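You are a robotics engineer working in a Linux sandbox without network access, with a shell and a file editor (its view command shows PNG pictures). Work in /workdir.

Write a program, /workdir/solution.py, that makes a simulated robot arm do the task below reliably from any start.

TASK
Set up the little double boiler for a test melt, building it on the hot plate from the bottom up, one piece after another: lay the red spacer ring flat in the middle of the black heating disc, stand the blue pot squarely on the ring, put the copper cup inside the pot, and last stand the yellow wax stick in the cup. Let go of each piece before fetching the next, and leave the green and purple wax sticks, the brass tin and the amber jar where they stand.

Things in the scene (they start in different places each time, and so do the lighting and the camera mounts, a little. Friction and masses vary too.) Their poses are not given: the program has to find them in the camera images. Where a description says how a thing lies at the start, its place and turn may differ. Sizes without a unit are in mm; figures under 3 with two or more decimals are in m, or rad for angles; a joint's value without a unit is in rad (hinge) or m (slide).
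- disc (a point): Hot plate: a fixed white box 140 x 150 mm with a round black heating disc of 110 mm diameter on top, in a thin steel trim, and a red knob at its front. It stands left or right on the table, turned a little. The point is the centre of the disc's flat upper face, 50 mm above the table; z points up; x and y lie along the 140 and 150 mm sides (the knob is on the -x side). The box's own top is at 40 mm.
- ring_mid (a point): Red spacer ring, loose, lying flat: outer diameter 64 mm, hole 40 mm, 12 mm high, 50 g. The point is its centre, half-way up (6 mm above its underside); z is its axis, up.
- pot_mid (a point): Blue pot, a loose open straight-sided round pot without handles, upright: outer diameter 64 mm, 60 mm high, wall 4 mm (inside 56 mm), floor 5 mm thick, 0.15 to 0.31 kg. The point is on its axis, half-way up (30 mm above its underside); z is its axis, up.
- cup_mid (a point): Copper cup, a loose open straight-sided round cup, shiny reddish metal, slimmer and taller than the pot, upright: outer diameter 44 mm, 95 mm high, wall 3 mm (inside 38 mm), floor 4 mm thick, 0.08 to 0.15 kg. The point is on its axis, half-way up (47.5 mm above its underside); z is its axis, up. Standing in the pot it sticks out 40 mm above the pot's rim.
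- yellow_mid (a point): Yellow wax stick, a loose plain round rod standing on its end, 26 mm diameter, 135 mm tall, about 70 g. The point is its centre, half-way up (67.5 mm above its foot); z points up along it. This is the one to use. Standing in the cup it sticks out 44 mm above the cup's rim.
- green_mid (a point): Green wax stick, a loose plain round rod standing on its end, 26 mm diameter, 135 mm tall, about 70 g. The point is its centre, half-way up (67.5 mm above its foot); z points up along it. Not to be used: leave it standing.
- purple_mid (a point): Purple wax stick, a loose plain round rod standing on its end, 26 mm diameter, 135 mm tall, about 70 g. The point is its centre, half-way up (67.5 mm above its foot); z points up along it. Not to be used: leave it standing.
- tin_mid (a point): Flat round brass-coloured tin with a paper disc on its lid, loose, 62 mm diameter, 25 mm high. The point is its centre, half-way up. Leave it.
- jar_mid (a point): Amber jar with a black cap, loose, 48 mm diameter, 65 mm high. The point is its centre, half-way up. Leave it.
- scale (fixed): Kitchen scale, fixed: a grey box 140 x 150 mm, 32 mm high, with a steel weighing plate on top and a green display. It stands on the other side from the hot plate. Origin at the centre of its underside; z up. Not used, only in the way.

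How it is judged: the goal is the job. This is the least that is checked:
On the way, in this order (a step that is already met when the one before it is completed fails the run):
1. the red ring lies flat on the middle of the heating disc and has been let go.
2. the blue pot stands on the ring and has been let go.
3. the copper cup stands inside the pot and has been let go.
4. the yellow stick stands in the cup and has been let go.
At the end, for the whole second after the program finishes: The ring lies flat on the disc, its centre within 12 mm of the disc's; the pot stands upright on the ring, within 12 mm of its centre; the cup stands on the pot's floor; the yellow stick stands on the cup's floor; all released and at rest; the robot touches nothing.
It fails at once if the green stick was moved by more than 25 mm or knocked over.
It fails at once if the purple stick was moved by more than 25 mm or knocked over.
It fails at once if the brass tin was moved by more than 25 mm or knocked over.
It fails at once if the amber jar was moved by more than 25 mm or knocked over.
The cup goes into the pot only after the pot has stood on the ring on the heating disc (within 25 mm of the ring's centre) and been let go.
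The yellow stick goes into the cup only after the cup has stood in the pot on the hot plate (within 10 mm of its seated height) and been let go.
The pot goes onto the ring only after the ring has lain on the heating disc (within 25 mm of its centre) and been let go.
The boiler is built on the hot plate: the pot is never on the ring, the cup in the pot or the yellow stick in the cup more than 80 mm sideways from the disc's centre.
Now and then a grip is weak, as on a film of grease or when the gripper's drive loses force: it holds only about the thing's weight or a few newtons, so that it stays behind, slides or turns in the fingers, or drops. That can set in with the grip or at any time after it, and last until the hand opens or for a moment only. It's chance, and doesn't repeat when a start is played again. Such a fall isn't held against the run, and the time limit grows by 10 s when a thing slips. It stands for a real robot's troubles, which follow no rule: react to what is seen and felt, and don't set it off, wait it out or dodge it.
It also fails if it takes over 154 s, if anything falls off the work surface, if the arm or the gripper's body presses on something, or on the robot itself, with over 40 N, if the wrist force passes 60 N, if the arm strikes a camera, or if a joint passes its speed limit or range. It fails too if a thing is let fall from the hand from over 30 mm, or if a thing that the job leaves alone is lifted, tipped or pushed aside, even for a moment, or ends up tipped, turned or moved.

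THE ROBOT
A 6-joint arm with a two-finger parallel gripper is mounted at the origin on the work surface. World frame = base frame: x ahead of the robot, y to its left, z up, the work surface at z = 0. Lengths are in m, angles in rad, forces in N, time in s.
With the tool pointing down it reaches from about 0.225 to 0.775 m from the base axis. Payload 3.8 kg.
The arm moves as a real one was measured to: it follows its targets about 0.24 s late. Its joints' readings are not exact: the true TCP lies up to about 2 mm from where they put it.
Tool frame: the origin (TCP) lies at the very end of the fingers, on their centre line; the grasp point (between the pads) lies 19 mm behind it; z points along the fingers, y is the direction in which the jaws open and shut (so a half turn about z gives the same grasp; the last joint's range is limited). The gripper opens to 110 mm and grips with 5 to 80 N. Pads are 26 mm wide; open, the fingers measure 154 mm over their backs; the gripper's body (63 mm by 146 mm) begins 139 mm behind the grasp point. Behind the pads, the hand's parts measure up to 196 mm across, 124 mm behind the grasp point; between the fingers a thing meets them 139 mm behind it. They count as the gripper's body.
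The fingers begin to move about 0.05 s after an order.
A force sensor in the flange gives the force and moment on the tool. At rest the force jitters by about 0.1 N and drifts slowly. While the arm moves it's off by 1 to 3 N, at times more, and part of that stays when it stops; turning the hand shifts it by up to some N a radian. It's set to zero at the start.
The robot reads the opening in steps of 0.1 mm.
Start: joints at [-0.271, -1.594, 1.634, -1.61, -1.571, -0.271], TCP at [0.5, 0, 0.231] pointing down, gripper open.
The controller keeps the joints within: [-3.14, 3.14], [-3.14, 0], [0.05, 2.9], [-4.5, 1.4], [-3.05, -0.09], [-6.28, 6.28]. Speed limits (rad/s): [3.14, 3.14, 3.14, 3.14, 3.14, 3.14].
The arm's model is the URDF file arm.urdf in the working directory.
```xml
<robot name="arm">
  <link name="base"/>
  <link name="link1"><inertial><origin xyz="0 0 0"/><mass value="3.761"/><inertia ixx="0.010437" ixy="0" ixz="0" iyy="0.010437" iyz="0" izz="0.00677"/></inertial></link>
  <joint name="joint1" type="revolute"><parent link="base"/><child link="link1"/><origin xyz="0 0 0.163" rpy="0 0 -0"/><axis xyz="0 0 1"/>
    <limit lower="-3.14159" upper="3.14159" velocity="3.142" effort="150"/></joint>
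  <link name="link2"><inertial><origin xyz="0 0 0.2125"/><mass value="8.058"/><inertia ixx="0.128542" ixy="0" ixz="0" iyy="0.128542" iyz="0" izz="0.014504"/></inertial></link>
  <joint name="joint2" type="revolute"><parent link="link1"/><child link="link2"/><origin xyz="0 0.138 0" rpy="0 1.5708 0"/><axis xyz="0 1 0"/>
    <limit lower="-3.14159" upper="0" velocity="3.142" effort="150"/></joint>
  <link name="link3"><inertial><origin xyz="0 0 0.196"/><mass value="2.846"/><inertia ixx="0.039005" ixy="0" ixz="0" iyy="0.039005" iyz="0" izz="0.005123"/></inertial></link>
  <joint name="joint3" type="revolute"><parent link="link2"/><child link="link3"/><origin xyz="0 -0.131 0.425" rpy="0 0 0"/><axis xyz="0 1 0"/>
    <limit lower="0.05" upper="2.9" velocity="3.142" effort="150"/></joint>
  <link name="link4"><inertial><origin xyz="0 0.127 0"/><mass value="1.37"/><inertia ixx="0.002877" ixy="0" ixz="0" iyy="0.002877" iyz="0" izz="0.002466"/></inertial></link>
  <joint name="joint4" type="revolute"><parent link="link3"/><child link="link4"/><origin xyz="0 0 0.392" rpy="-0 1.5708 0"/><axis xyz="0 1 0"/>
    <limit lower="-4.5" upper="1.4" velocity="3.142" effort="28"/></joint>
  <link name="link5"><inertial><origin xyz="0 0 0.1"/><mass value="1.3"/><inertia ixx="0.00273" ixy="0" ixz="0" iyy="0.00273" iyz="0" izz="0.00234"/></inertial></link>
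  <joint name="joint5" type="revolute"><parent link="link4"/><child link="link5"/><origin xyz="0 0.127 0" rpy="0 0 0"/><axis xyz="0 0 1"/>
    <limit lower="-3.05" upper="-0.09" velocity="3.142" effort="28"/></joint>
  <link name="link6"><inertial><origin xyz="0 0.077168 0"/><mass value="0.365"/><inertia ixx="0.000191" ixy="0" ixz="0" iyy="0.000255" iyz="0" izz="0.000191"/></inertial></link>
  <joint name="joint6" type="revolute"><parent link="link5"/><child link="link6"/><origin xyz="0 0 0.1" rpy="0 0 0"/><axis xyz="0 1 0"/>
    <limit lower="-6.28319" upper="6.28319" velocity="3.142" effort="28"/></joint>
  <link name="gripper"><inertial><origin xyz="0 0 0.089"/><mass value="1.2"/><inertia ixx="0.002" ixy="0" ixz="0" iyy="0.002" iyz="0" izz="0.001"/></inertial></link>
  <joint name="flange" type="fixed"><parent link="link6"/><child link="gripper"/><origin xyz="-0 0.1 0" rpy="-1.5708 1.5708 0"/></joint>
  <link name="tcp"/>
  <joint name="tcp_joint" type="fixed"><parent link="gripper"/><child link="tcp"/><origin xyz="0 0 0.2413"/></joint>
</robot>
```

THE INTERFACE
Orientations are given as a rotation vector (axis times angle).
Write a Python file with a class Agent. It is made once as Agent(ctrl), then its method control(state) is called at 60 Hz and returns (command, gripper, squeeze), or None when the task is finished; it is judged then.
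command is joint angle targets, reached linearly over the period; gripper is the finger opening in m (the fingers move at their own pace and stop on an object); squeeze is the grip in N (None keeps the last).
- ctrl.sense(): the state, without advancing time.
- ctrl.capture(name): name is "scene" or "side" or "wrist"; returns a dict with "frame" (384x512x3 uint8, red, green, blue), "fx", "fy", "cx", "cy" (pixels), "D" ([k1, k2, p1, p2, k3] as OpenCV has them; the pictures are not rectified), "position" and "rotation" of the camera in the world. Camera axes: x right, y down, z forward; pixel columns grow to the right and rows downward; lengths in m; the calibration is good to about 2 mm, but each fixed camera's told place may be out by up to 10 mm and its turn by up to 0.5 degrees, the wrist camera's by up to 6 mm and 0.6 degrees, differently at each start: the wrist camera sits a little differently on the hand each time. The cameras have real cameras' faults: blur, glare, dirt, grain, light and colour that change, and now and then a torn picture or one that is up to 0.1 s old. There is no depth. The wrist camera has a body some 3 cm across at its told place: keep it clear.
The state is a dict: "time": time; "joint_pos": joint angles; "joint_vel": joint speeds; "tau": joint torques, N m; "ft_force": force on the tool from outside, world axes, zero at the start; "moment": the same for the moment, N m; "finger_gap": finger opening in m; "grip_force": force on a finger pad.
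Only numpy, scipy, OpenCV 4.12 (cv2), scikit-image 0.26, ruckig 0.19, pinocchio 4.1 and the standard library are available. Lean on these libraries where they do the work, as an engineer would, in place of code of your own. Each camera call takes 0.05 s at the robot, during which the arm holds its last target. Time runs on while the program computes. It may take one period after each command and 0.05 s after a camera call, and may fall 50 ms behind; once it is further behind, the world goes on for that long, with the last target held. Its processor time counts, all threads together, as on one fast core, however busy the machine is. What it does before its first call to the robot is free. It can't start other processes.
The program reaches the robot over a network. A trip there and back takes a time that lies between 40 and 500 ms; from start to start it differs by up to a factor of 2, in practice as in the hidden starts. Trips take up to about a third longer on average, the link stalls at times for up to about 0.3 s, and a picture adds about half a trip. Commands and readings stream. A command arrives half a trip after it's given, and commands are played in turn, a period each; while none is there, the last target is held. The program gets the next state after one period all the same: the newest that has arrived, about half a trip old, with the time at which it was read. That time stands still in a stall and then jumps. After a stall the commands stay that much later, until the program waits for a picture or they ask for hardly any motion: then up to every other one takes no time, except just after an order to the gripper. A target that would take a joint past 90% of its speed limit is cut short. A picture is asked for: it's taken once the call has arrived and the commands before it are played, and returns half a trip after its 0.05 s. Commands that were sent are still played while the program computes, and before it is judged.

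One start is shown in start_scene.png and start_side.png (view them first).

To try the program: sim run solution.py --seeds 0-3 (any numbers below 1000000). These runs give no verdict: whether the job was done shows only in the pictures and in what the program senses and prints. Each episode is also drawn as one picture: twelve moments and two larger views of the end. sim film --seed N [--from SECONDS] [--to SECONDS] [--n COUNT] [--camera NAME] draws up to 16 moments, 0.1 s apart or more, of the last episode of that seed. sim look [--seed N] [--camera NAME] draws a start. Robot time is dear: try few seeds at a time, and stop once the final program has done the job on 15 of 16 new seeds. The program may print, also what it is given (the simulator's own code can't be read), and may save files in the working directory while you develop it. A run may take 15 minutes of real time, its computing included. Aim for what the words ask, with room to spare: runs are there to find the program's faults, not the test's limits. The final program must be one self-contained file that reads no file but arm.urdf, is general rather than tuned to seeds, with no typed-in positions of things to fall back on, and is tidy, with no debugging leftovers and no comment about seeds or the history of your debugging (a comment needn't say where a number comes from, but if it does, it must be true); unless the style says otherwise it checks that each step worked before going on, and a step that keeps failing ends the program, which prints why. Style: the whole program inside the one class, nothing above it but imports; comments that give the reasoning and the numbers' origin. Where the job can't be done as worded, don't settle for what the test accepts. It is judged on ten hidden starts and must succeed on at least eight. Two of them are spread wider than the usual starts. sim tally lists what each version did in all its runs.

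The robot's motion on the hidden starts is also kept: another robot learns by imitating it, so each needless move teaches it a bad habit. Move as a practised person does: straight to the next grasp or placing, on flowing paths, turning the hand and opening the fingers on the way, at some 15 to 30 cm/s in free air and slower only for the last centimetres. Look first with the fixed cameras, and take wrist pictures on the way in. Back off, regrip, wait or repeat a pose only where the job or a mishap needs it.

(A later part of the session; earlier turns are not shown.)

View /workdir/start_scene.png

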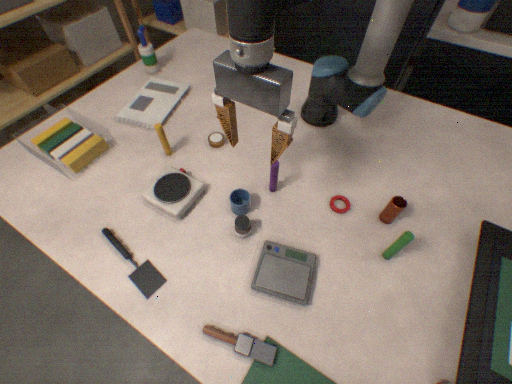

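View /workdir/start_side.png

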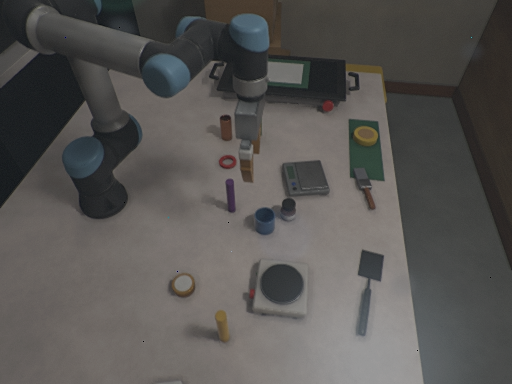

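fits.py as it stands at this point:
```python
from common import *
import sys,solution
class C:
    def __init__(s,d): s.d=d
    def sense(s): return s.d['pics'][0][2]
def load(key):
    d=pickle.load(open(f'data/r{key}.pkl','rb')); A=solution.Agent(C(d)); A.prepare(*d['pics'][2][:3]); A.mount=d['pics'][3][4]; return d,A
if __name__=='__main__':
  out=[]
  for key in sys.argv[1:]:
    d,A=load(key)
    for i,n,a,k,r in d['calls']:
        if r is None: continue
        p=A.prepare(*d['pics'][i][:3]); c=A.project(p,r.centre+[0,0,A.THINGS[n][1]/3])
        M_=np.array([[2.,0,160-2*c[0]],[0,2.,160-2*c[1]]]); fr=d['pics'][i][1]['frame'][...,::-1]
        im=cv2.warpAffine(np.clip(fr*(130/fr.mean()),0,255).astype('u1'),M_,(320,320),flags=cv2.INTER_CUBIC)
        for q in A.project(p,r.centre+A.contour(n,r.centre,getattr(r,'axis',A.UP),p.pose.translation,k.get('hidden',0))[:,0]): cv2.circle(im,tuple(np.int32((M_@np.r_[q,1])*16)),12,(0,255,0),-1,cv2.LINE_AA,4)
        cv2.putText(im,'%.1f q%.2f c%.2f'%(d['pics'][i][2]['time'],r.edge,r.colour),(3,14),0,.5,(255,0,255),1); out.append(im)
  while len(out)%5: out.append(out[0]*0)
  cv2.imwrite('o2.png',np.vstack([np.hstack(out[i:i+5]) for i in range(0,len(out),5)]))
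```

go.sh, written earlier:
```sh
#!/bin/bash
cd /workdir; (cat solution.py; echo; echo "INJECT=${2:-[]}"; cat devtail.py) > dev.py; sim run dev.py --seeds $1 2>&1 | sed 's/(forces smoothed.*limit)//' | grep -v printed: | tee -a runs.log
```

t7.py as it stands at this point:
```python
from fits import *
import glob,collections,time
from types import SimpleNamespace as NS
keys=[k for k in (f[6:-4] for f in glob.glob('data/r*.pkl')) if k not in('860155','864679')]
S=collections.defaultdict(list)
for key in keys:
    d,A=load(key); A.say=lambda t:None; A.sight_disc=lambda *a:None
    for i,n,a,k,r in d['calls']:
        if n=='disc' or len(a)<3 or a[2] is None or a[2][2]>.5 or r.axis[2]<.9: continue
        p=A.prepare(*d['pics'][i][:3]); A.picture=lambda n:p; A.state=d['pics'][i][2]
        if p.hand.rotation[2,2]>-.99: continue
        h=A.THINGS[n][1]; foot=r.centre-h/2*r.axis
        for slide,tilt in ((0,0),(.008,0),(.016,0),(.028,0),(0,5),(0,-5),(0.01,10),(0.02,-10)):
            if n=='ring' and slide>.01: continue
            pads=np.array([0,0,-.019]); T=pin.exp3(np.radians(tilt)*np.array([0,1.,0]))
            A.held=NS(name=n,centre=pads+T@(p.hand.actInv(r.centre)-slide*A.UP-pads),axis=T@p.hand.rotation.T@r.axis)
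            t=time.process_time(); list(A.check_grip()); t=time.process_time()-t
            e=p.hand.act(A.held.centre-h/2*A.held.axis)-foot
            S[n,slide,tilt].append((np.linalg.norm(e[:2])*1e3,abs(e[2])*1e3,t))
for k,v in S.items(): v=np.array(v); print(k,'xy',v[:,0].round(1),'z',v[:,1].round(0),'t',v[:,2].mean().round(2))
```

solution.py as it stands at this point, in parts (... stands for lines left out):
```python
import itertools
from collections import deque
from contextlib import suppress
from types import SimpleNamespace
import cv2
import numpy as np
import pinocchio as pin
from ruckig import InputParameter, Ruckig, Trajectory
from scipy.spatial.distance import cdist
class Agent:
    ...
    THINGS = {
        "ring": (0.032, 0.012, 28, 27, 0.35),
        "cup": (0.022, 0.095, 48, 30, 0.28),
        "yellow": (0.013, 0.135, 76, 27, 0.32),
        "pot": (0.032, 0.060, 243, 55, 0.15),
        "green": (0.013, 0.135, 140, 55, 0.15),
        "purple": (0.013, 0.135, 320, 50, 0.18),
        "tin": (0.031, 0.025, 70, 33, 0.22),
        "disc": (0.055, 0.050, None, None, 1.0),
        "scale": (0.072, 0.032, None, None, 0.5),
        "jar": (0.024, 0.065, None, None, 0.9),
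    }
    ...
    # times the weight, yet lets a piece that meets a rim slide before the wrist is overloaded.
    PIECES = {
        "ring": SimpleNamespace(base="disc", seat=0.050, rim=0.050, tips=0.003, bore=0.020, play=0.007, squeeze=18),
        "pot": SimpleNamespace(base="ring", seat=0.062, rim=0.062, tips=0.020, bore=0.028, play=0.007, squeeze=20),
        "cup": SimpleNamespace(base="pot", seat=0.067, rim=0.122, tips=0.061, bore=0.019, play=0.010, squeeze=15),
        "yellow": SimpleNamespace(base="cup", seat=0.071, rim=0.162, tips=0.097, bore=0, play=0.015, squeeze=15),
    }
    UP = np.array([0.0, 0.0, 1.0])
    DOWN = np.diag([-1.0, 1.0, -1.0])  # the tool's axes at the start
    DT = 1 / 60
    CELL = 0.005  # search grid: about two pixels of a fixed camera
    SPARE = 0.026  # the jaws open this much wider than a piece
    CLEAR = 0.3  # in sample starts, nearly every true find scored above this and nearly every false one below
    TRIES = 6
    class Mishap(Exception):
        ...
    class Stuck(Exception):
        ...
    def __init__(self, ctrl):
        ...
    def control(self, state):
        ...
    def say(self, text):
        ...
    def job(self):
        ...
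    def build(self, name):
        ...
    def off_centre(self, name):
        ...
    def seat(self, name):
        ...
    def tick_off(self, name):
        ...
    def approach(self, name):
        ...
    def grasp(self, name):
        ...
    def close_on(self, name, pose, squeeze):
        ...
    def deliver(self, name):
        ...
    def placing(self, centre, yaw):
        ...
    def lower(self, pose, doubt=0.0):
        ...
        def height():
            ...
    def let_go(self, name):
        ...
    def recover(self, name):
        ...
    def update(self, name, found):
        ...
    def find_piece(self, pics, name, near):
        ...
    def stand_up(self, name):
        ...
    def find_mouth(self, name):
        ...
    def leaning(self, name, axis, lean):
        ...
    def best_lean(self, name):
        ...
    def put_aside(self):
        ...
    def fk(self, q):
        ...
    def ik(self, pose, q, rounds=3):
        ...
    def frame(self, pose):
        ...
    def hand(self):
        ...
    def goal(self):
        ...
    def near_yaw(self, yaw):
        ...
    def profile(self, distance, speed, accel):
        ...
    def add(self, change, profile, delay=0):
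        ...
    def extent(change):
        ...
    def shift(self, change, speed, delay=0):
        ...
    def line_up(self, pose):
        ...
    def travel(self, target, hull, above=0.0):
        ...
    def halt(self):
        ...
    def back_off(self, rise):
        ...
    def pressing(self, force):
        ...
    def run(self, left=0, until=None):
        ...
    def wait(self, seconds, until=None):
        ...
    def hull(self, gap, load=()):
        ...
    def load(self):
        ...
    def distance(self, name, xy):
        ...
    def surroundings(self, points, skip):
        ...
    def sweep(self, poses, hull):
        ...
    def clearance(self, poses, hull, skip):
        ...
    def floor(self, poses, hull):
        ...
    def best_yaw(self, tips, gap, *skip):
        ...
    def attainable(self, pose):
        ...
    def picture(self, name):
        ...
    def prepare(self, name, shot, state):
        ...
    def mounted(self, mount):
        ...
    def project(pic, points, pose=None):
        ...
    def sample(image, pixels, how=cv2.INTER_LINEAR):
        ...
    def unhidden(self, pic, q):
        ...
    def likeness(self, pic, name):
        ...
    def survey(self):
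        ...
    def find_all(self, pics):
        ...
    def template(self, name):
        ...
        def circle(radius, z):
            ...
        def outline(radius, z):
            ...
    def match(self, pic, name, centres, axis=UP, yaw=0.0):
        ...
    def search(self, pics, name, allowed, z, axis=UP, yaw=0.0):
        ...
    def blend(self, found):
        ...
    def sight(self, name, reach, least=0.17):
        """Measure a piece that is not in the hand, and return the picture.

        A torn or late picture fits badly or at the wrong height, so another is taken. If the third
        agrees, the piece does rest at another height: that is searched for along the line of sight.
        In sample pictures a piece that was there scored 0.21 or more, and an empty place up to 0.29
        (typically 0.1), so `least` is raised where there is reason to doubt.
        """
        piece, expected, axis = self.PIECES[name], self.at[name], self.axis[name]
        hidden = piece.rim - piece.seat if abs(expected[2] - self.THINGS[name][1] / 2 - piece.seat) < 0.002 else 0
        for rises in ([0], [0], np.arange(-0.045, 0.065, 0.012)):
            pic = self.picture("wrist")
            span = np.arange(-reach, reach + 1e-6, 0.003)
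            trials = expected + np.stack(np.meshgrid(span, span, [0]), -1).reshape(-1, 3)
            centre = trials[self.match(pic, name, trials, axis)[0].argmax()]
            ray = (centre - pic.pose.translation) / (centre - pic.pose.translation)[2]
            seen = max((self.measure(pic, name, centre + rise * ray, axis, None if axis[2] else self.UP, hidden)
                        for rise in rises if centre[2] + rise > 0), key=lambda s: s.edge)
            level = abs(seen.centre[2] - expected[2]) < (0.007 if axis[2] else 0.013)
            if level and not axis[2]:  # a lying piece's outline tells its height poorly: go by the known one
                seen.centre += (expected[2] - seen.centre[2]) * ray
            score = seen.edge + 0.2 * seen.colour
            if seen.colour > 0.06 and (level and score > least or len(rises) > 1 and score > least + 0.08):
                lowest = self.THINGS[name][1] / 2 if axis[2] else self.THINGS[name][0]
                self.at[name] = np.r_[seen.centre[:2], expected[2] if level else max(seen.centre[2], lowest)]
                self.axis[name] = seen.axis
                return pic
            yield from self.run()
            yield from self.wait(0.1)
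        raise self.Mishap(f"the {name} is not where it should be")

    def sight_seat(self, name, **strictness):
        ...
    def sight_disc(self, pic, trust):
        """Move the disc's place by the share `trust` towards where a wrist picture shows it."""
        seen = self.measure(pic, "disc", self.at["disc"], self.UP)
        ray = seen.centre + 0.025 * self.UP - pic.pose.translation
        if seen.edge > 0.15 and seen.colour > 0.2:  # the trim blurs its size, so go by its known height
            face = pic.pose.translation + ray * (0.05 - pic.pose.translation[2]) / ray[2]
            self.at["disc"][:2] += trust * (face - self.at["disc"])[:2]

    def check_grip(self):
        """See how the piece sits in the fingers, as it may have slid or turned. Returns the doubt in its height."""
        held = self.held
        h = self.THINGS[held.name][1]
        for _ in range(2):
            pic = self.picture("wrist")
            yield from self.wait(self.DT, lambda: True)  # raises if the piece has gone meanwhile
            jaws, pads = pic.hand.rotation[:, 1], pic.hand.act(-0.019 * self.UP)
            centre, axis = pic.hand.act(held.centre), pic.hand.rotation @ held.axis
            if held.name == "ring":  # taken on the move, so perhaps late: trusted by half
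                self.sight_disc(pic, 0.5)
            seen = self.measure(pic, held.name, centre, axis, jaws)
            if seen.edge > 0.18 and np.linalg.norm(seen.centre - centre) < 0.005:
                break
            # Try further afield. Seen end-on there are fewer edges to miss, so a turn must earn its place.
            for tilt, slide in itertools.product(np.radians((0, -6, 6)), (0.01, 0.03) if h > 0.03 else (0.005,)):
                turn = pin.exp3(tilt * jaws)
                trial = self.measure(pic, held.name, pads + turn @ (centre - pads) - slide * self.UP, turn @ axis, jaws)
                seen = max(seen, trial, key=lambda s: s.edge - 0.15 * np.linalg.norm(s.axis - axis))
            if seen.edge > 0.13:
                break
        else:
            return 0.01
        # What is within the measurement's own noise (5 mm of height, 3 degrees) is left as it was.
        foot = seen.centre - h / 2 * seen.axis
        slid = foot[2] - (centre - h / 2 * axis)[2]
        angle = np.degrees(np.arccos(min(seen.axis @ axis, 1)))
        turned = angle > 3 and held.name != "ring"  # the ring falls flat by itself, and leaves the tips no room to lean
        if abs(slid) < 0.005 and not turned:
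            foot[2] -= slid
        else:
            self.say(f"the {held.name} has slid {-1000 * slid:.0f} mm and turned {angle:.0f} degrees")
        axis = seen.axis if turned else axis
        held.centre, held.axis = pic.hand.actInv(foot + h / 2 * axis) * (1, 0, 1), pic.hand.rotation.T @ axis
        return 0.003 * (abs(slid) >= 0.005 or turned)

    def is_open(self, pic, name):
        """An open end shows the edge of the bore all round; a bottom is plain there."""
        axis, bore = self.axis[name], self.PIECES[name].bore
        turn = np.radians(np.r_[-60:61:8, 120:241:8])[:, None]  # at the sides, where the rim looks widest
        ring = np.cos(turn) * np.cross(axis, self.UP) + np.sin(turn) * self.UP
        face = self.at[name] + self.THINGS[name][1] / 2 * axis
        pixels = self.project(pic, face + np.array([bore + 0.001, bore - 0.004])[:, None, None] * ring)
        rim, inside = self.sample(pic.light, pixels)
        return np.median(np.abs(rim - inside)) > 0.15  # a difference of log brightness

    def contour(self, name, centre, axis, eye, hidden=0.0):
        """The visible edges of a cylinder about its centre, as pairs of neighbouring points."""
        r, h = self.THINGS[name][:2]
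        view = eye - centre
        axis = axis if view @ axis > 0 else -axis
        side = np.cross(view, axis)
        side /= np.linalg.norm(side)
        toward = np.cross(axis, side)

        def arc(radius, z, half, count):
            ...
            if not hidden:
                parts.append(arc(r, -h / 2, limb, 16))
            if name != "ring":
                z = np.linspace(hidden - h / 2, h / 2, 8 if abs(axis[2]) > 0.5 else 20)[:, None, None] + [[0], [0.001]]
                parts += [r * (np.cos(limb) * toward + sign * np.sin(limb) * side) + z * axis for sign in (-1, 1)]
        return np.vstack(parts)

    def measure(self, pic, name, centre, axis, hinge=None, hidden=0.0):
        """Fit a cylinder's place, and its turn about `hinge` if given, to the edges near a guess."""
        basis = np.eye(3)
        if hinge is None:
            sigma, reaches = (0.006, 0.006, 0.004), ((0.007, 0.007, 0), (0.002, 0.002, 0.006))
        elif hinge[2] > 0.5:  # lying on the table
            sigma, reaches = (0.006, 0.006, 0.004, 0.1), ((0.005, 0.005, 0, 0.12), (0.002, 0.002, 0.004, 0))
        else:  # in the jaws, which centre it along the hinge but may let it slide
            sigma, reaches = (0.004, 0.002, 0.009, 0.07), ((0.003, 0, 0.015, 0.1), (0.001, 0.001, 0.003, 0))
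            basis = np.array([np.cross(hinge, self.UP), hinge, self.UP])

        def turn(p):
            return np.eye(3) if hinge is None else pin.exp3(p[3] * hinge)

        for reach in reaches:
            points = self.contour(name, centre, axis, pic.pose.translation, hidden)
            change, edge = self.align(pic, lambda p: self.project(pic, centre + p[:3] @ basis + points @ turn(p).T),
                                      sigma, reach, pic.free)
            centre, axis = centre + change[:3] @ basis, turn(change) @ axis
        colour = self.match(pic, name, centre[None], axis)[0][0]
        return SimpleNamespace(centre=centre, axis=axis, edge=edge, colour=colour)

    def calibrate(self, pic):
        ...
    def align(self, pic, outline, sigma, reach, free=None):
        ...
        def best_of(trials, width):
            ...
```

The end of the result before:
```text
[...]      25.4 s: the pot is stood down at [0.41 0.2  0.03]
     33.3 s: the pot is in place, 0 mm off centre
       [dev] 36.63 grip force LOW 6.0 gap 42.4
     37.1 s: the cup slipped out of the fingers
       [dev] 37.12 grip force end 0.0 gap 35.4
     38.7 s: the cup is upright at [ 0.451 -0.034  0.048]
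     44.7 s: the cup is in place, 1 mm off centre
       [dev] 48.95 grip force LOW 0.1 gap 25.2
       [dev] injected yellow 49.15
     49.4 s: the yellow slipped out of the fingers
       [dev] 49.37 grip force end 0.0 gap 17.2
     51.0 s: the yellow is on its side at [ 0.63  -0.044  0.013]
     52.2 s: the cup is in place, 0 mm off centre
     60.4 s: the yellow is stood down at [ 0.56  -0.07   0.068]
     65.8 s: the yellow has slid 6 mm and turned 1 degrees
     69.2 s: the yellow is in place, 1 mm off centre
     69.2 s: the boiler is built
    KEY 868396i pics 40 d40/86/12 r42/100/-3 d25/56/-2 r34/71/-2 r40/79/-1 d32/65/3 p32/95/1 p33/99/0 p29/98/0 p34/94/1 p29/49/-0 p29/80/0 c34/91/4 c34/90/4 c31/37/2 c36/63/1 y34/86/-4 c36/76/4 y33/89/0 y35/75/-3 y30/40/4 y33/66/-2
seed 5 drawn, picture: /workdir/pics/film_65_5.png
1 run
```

```bash
cd /workdir; md5sum solution.py; sim run solution.py --seeds 200-207 | sed 's/(forces smoothed.*limit)//' | grep -v printed: | tee final.log
```

```text
8ac76957313236577475f704e56391d6  solution.py
seed 200: ran (34.66 s, 0.38 s of it while the program computed)
  peaks : {'wrist_N': 10.33, 'joint_speed': 0.38}
      8.3 s: the ring is in place, 1 mm off centre
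     14.7 s: the pot is in place, 2 mm off centre
     25.2 s: the cup is in place, 1 mm off centre
     32.4 s: the yellow is in place, 1 mm off centre
     32.4 s: the boiler is built
seed 201: ran (32.77 s, 0.29 s of it while the program computed)
  peaks : {'wrist_N': 10.46, 'joint_speed': 0.3}
      8.7 s: the ring is in place, 4 mm off centre
     16.0 s: the pot is in place, 0 mm off centre
     22.5 s: the cup is in place, 1 mm off centre
     30.5 s: the yellow is in place, 1 mm off centre
     30.5 s: the boiler is built
seed 202: ran (35.44 s, 0.88 s of it while the program computed)
  peaks : {'wrist_N': 10.4, 'joint_speed': 0.28}
      6.9 s: the ring is in place, 3 mm off centre
     13.8 s: the pot is in place, 1 mm off centre
     17.5 s: the cup slipped out of the fingers
     19.2 s: the cup is upright at [0.508 0.045 0.048]
     25.1 s: the cup is in place, 1 mm off centre
     33.2 s: the yellow is in place, 2 mm off centre
     33.2 s: the boiler is built
seed 203: ran (30.67 s, 0.32 s of it while the program computed)
  peaks : {'wrist_N': 10.83, 'joint_speed': 0.22}
      8.2 s: the ring is in place, 2 mm off centre
     14.6 s: the pot is in place, 0 mm off centre
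     21.5 s: the cup is in place, 1 mm off centre
     28.4 s: the yellow is in place, 1 mm off centre
     28.4 s: the boiler is built
seed 204: ran (34.46 s, 0.21 s of it while the program computed)
  peaks : {'wrist_N': 10.11, 'joint_speed': 0.31}
      7.3 s: the ring is in place, 1 mm off centre
     15.1 s: the pot is in place, 1 mm off centre
     21.8 s: the cup is in place, 1 mm off centre
     32.2 s: the yellow is in place, 2 mm off centre
     32.2 s: the boiler is built
seed 205: ran (38.27 s, 0.76 s of it while the program computed)
  peaks : {'wrist_N': 13.38, 'joint_speed': 0.3}
      6.6 s: the ring is in place, 2 mm off centre
     15.6 s: the pot is in place, 1 mm off centre
     19.5 s: the cup slipped out of the fingers
     21.1 s: the cup is upright at [0.433 0.035 0.048]
     27.4 s: the cup is in place, 1 mm off centre
     32.7 s: the yellow has slid 6 mm and turned 1 degrees
     36.0 s: the yellow is in place, 1 mm off centre
     36.0 s: the boiler is built
seed 206: ran (59.87 s, 0.38 s of it while the program computed)
  peaks : {'wrist_N': 16.96, 'joint_speed': 0.29}
      4.4 s: the ring slipped out of the fingers
      6.0 s: the ring is upright at [ 0.515 -0.369  0.006]
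     12.5 s: the ring is in place, 2 mm off centre
     19.1 s: the pot is in place, 1 mm off centre
     26.7 s: the cup is in place, 1 mm off centre
     35.0 s: the yellow has slid -5 mm and turned 7 degrees
     36.5 s: the yellow touched too early; looking again
     37.3 s: the yellow has slid -3 mm and turned 4 degrees
     40.3 s: the yellow is stood down at [0.62  0.05  0.068]
     40.3 s: the yellow does not sit right yet
     45.4 s: the cup touched too early; looking again
     46.2 s: the cup has slid -1 mm and turned 6 degrees
     49.0 s: the cup is in place, 1 mm off centre
     54.1 s: the yellow has slid 8 mm and turned 1 degrees
     57.6 s: the yellow is in place, 0 mm off centre
     57.6 s: the boiler is built
seed 207: ran (35.18 s, 0.28 s of it while the program computed)
  peaks : {'wrist_N': 13.74, 'joint_speed': 0.28}
      9.0 s: the ring is in place, 1 mm off centre
     14.9 s: the pot is in place, 1 mm off centre
     24.3 s: the cup is in place, 0 mm off centre
     29.4 s: the yellow has slid 7 mm and turned 1 degrees
     32.9 s: the yellow is in place, 5 mm off centre
     32.9 s: the boiler is built
seed 200 drawn, picture: /workdir/pics/film_73_200.png
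seed 201 drawn, picture: /workdir/pics/film_73_201.png
seed 202 drawn, picture: /workdir/pics/film_73_202.png
seed 203 drawn, picture: /workdir/pics/film_73_203.png
seed 204 drawn, picture: /workdir/pics/film_73_204.png
seed 205 drawn, picture: /workdir/pics/film_73_205.png
seed 206 drawn, picture: /workdir/pics/film_73_206.png
seed 207 drawn, picture: /workdir/pics/film_73_207.png
8 run
```

```bash
cd /workdir; sim film --seed 206 --from 32.5 --to 38.5 --n 16 --camera wrist; sim film --seed 206 --from 34.5 --to 48.5 --n 16 --camera side; ls -t pics | head -2; ./go.sh 205-207
```

```text
picture: /workdir/pics/part_3_206.png
picture: /workdir/pics/part_4_206.png
part_4_206.png
part_3_206.png
seed 205: ran (34.08 s, 0.2 s of it while the program computed)
  peaks : {'wrist_N': 9.68, 'joint_speed': 0.3}
      6.7 s: the ring is in place, 3 mm off centre
     15.7 s: the pot is in place, 1 mm off centre
     22.7 s: the cup is in place, 1 mm off centre
     28.0 s: the yellow has slid 7 mm and turned 1 degrees
     31.5 s: the yellow is in place, 2 mm off centre
     31.5 s: the boiler is built
    KEY 857919 pics 15 d37/74/8 r40/99/-2 d32/31/10 r38/58/-4 r45/86/0 d33/58/4 p28/98/1 p30/45/0 p23/74/2 c34/91/-1 c32/41/-0 c32/64/0 y31/97/-2 y38/47/3 y39/55/0
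seed 206: ran (52.73 s, 0.43 s of it while the program computed)
  peaks : {'wrist_N': 16.53, 'joint_speed': 0.28}
      8.3 s: the ring is in place, 1 mm off centre
     14.9 s: the pot is in place, 1 mm off centre
     22.1 s: the cup is in place, 1 mm off centre
     30.1 s: the yellow has slid -10 mm and turned 7 degrees
     32.7 s: the yellow is stood down at [0.62  0.05  0.068]
     32.7 s: the yellow does not sit right yet
     34.2 s: the cup is in place, 1 mm off centre
     38.8 s: the yellow has slid -9 mm and turned 7 degrees
     41.5 s: the yellow is stood down at [0.62  0.05  0.068]
     41.5 s: the yellow does not sit right yet
     43.1 s: the cup is in place, 1 mm off centre
     50.0 s: the yellow is in place, 4 mm off centre
     50.0 s: the boiler is built
    KEY 866725 pics 21 d36/87/10 r40/100/-1 d39/51/3 r44/85/-1 r45/96/-1 d36/70/1 p34/91/2 p35/43/1 p31/62/2 c33/89/1 c47/42/0 c54/63/-1 y32/76/-3 y40/36/19 c53/78/-1 y29/64/-6 y39/37/18 c53/76/-1 y28/66/-5 y37/37/-3 y46/82/-1
seed 207: ran (35.85 s, 0.27 s of it while the program computed)
  peaks : {'wrist_N': 10.95, 'joint_speed': 0.28}
      9.1 s: the ring is in place, 1 mm off centre
     15.0 s: the pot is in place, 1 mm off centre
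     24.4 s: the cup is in place, 0 mm off centre
     29.6 s: the yellow has slid 7 mm and turned 1 degrees
     33.1 s: the yellow is in place, 0 mm off centre
     33.1 s: the boiler is built
    KEY 880900 pics 15 d39/98/9 r43/100/-4 d33/42/11 r39/75/-5 r42/92/0 d36/67/2 p28/97/1 p27/45/0 p27/74/1 c34/84/-2 c31/47/1 c32/65/1 y34/89/-1 y36/48/3 y33/64/-2
seed 205 drawn, picture: /workdir/pics/film_76_205.png
seed 206 drawn, picture: /workdir/pics/film_76_206.png
seed 207 drawn, picture: /workdir/pics/film_76_207.png
3 run
```

```bash
cd /workdir; cat > t12.py <<'E'
from fits import *
out=[]
for key in ('857919','866725','880900'):
    d,A=load(key)
    for i,n,a,k,r in d['calls']:
        if n!='yellow' or len(a)!=3: continue
        p=A.prepare(*d['pics'][i][:3]); c=A.project(p,p.hand.translation)
        M_=np.array([[3.,0,200-3*c[0]],[0,3.,230-3*c[1]]]); fr=d['pics'][i][1]['frame'][...,::-1]
        im=cv2.warpAffine(np.clip(fr*(130/fr.mean()),0,255).astype('u1'),M_,(400,460),flags=cv2.INTER_CUBIC); raw=im.copy()
        for cen,ax,col in ((r.centre,r.axis,(0,255,0)),(p.hand.translation+[0,0,-.0295],A.UP,(255,0,255))):
            for q in A.project(p,cen+A.contour(n,cen,ax,p.pose.translation)[:,0]): cv2.circle(im,tuple(np.int32((M_@np.r_[q,1])*16)),16,col,-1,cv2.LINE_AA,4)
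        out.append(np.vstack([raw,im]))
cv2.imwrite('o.png',np.hstack(out))
E
python t12.py
```

View /workdir/o.png

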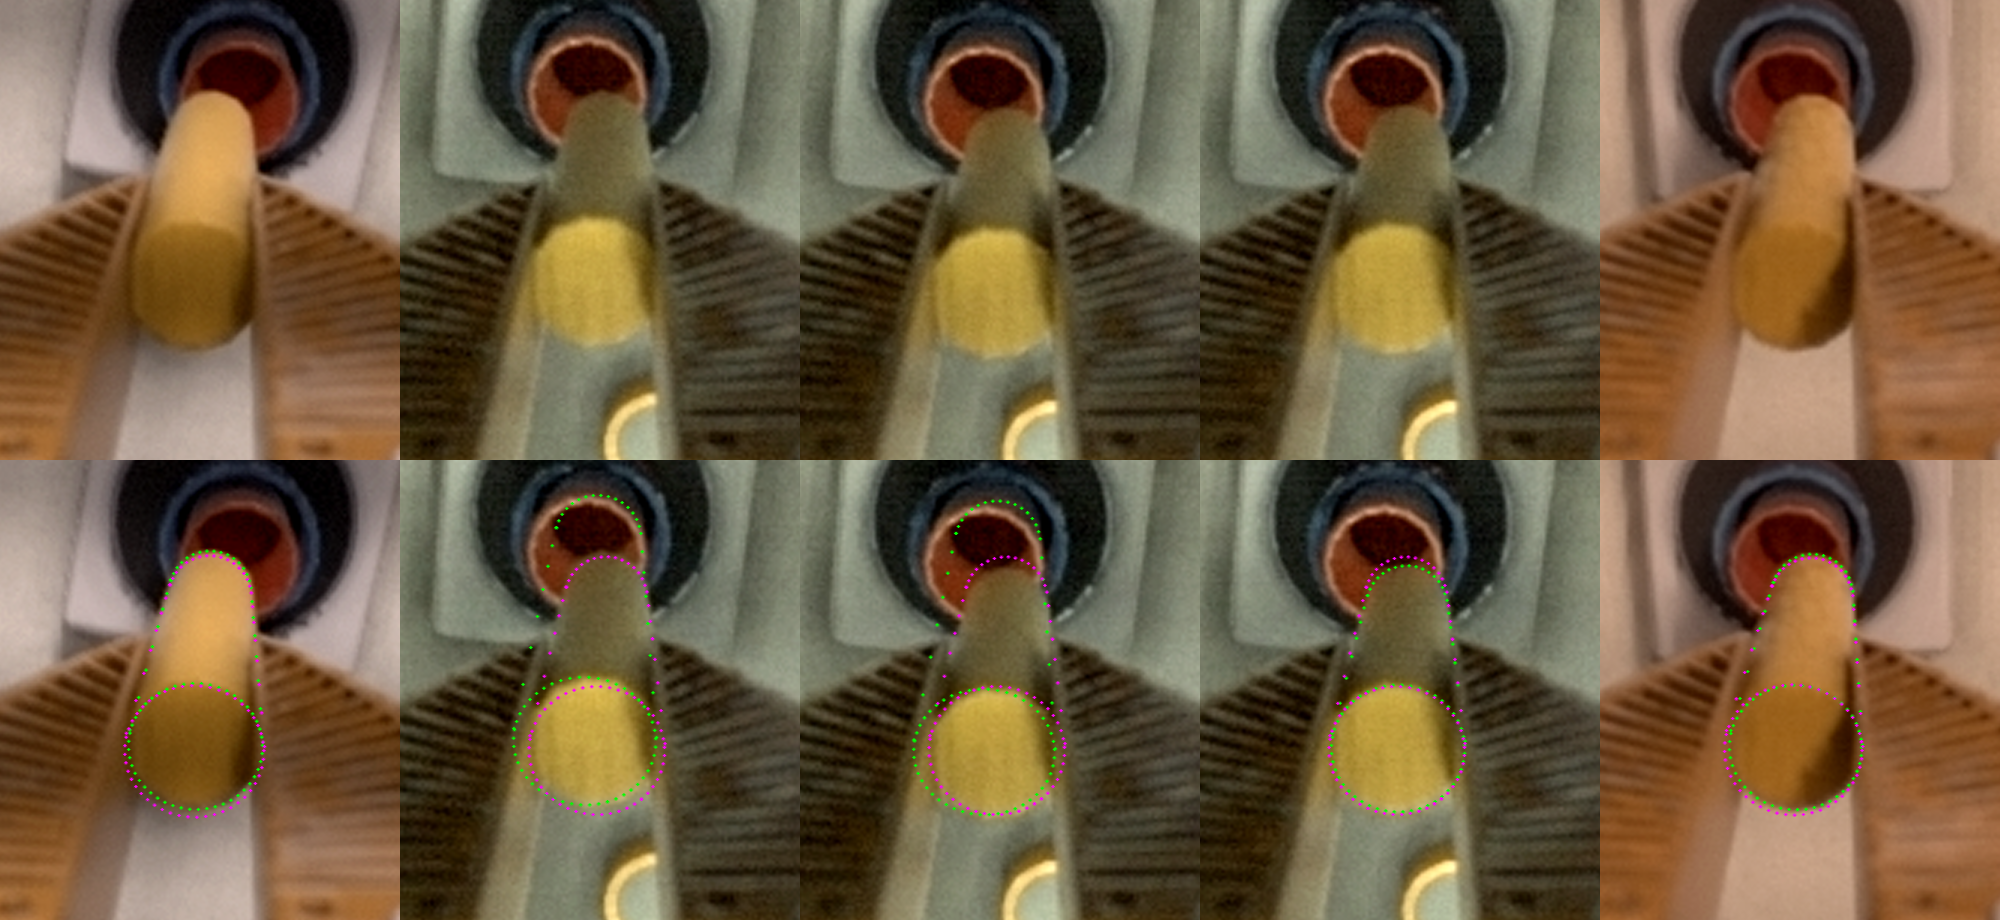

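```bash
cd /workdir; python - <<'E'
s=open('solution.py').read()
def rep(a,b):
    global s
    assert s.count(a)==1,(s.count(a),a)
    s=s.replace(a,b)
def between(a,b,new):
    global s
    i=s.index(a); j=s.index(b,i); s=s[:i]+new+s[j:]
between("    def check_grip(self","    def is_open",'''    def check_grip(self):
        """See how the piece sits in the fingers, as it may have slid or turned. Returns the doubt in its height."""
        held, name = self.held, self.held.name
        h = self.THINGS[name][1]
        for _ in range(2):
            pic = self.picture("wrist")
            yield from self.wait(self.DT, lambda: True)  # raises if the piece has gone meanwhile
            jaws, pads = pic.hand.rotation[:, 1], pic.hand.act(-0.019 * self.UP)
            centre, axis = pic.hand.act(held.centre), pic.hand.rotation @ held.axis
            if name == "ring":  # taken on the move, so perhaps late: trusted by half
                self.sight_disc(pic, 0.5)
            firm = self.measure(pic, name, centre, axis, "firm", jaws)
            fits = [self.measure(pic, name, centre, axis, "loose", jaws)]
            if firm.edge < 0.18 or fits[0].edge > firm.edge + 0.04:  # something has changed: try further afield
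                for tilt, slide in itertools.product((0, -0.1, 0.1), (0.01, 0.03) if h > 0.03 else (0.005,)):
                    turn = pin.exp3(tilt * jaws)
                    guess = pads + turn @ (centre - pads) - slide * self.UP
                    fits.append(self.measure(pic, name, guess, turn @ axis, "loose", jaws))
            # Most grips hold, so a slip must fit clearly better, and the more so the further it turns.
            seen = max([firm, *fits], key=lambda fit: fit.edge - 0.2 * self.patchy(pic, name, fit)
                       - (fit is not firm) * (0.04 + 0.15 * np.linalg.norm(fit.axis - axis)))
            if seen.edge > 0.13:
                break
        else:
            return 0.01
        foot = seen.centre - h / 2 * seen.axis
        slid = (centre - h / 2 * axis - foot)[2]
        angle = np.degrees(np.arccos(min(seen.axis @ axis, 1)))
        turned = angle > 3 and name != "ring"  # the ring falls flat by itself, and leaves the tips no room to lean
        # The height comes from the apparent size: good to some 6 mm, or 10 for the slim stick between the pads.
        slipped = turned or abs(slid) > (0.006 if self.PIECES[name].bore else 0.010)
        if slipped:
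            self.say(f"the {name} has slid {1000 * slid:.0f} mm and turned {angle:.0f} degrees")
        else:
            foot[2] += slid
        axis = seen.axis if turned else axis
        held.centre, held.axis = pic.hand.actInv(foot + h / 2 * axis) * (1, 0, 1), pic.hand.rotation.T @ axis
        return 0.003 * slipped

    def patchy(self, pic, name, fit):
        """How much the colour changes down the fitted wall: a lot if a rim below was taken for the foot."""
        r, h = self.THINGS[name][:2]
        view = pic.pose.translation - fit.centre
        toward = view - (view @ fit.axis) * fit.axis
        wall = fit.centre + r * toward / np.linalg.norm(toward) + np.outer(np.linspace(-0.4, 0.1, 6) * h, fit.axis)
        pixels = self.project(pic, wall)[None]
        change = np.hypot(np.ptp(self.sample(pic.u, pixels)), np.ptp(self.sample(pic.v, pixels)))
        return max(change - 0.25, 0) if h > 2 * r else 0  # only the tall pieces show enough wall

''')
between("    def measure(self","        def turn(p):",'''    def measure(self, pic, name, centre, axis, freedom="standing", hinge=UP, hidden=0.0):
        """Fit a cylinder's place, and its turn about `hinge` if it is free to, to the edges near a guess."""
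        sigma, *reaches = self.FREEDOM[freedom]
        basis = np.eye(3) if hinge[2] > 0.5 else np.array([np.cross(hinge, self.UP), hinge, self.UP])

''')
rep("return np.eye(3) if hinge is None else pin.exp3(p[3] * hinge)","return pin.exp3(p[3] * hinge) if len(p) > 3 else np.eye(3)")
rep("""            seen = max((self.measure(pic, name, centre + rise * ray, axis, None if axis[2] else self.UP, hidden)
""","""            seen = max((self.measure(pic, name, centre + rise * ray, axis, freedom, hidden=hidden)
""")
rep("""        for rises in (""","""        freedom = "standing" if axis[2] else "lying"
        for rises in (""")
rep("""    UP = np.array""","""    # How an edge fit may move a piece, as (x, y, z, turn): the likely spread, then the reach of a first
    # and a second pass. In the hand y is the jaws' axis, along which they centre the piece.
    FREEDOM = {
        "standing": ((0.006, 0.006, 0.004), (0.007, 0.007, 0), (0.002, 0.002, 0.006)),
        "lying": ((0.006, 0.006, 0.004, 0.1), (0.005, 0.005, 0, 0.12), (0.002, 0.002, 0.004, 0)),
        "firm": ((0.004, 0.001, 0.001), (0.005, 0, 0)),
        "loose": ((0.004, 0.001, 0.009, 0.07), (0.003, 0, 0.015, 0.1), (0.001, 0, 0.003, 0)),
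    }
    UP = np.array""")
open('solution.py','w').write(s)
E
cat > t7.py <<'E'
from fits import *
import glob,collections,time
from types import SimpleNamespace as NS
keys=[k for k in (f[6:-4] for f in sorted(glob.glob('data/r*.pkl'))) if k not in('860155','864679')]
S=collections.defaultdict(list)
for key in keys:
    d,A=load(key); A.sight_disc=lambda *a:None
    for i,n,a,k,r in d['calls']:
        if n=='disc' or len(a)<3 or a[2] is None or len(a)>3 or r.axis[2]<.9: continue
        p=A.prepare(*d['pics'][i][:3]); A.picture=lambda n:p; A.state=d['pics'][i][2]; A.opening=0
        if p.hand.rotation[2,2]>-.999: continue
        h=A.THINGS[n][1]; said=[]; A.say=said.append
        nom=np.array([0,0,A.PIECES[n].tips-h/2]); A.held=NS(name=n,centre=nom,axis=-A.UP); list(A.check_grip())
        if said: print(key,round(A.state['time'],1),said); continue
        c0=A.held.centre; foot=p.hand.act(c0+h/2*A.UP); S[n,'x'].append((abs(c0[0])*1e3,0))
        for slide,tilt in ((.008,0),(.016,0),(.028,0),(0,5),(0,-5),(0.01,8),(0.02,-8)):
            if n=='ring' and (slide>.01 or tilt): continue
            pads=np.array([0,0,-.019]); T=pin.exp3(np.radians(tilt)*np.array([0,1.,0]))
            A.held=NS(name=n,centre=pads+T@(c0-slide*A.UP-pads),axis=T@-A.UP); list(A.check_grip())
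            e=p.hand.act(A.held.centre-h/2*A.held.axis)-foot
            S[n,slide,tilt].append((np.linalg.norm(e[:2])*1e3,abs(e[2])*1e3))
for k,v in S.items(): v=np.array(v); print(k,len(v),'xy',np.quantile(v[:,0],[.5,.9,1]).round(1),'>5mm:',(v[:,0]>5).sum(),'z',np.quantile(v[:,1],[.5,.9,1]).round(0))
E
python t7.py; awk 'length>120{print FILENAME": "FNR": "length}' solution.py
```

```text
853334i 12.2 ['the pot has slid 33 mm and turned 3 degrees']
872908i 62.0 ['the yellow has slid 10 mm and turned 1 degrees']
875096i 32.7 ['the cup has slid 4 mm and turned 7 degrees']
875096i 41.7 ['the yellow has slid 11 mm and turned 2 degrees']
888075i 28.7 ['the yellow has slid 17 mm and turned 1 degrees']
('ring', 'x') 21 xy [1.1 1.6 1.6] >5mm: 0 z [0. 0. 0.]
('ring', 0.008, 0) 21 xy [0.8 1.9 2.2] >5mm: 0 z [3. 8. 8.]
('cup', 'x') 21 xy [0.5 1.6 2.6] >5mm: 0 z [0. 0. 0.]
('cup', 0.008, 0) 21 xy [0.3 1.  2.2] >5mm: 0 z [1. 5. 8.]
('cup', 0.016, 0) 21 xy [0.2 0.6 1.1] >5mm: 0 z [1. 2. 5.]
('cup', 0.028, 0) 21 xy [0.3 0.5 0.8] >5mm: 0 z [1. 2. 6.]
('cup', 0, 5) 21 xy [0.4 0.6 1. ] >5mm: 0 z [1. 2. 5.]
('cup', 0, -5) 21 xy [0.2 0.6 0.9] >5mm: 0 z [1. 2. 5.]
('cup', 0.01, 8) 21 xy [0.3 0.6 1.1] >5mm: 0 z [1. 2. 6.]
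('cup', 0.02, -8) 21 xy [0.3 0.5 0.9] >5mm: 0 z [1. 2. 6.]
('yellow', 'x') 22 xy [1.4 2.5 4.3] >5mm: 0 z [0. 0. 0.]
('yellow', 0.008, 0) 22 xy [0.7 1.4 2.4] >5mm: 0 z [7. 8. 9.]
('yellow', 0.016, 0) 22 xy [0.6 1.3 1.9] >5mm: 0 z [ 4.  8. 10.]
('yellow', 0.028, 0) 22 xy [0.5 1.3 1.9] >5mm: 0 z [4. 7. 8.]
('yellow', 0, 5) 22 xy [ 0.5  1.7 39.9] >5mm: 1 z [4. 7. 9.]
('yellow', 0, -5) 22 xy [ 0.8  1.6 20.4] >5mm: 1 z [4. 8. 9.]
('yellow', 0.01, 8) 22 xy [ 0.8  1.7 41. ] >5mm: 2 z [4. 7. 8.]
('yellow', 0.02, -8) 22 xy [ 0.7  1.7 24.7] >5mm: 2 z [4. 7. 8.]
('pot', 'x') 21 xy [0.6 1.1 2.1] >5mm: 0 z [0. 0. 0.]
('pot', 0.008, 0) 21 xy [0.3 1.2 2. ] >5mm: 0 z [1. 1. 8.]
('pot', 0.016, 0) 21 xy [0.2 1.1 2. ] >5mm: 0 z [1. 1. 2.]
('pot', 0.028, 0) 21 xy [0.3 1.2 1.9] >5mm: 0 z [0. 1. 1.]
('pot', 0, 5) 21 xy [0.5 3.9 5.5] >5mm: 1 z [0. 1. 7.]
('pot', 0, -5) 21 xy [0.3 1.2 5.5] >5mm: 1 z [0. 1. 1.]
('pot', 0.01, 8) 21 xy [ 0.9  1.7 10.6] >5mm: 1 z [ 2. 10. 10.]
('pot', 0.02, -8) 21 xy [0.3 1.2 1.9] >5mm: 0 z [0. 1. 2.]
```

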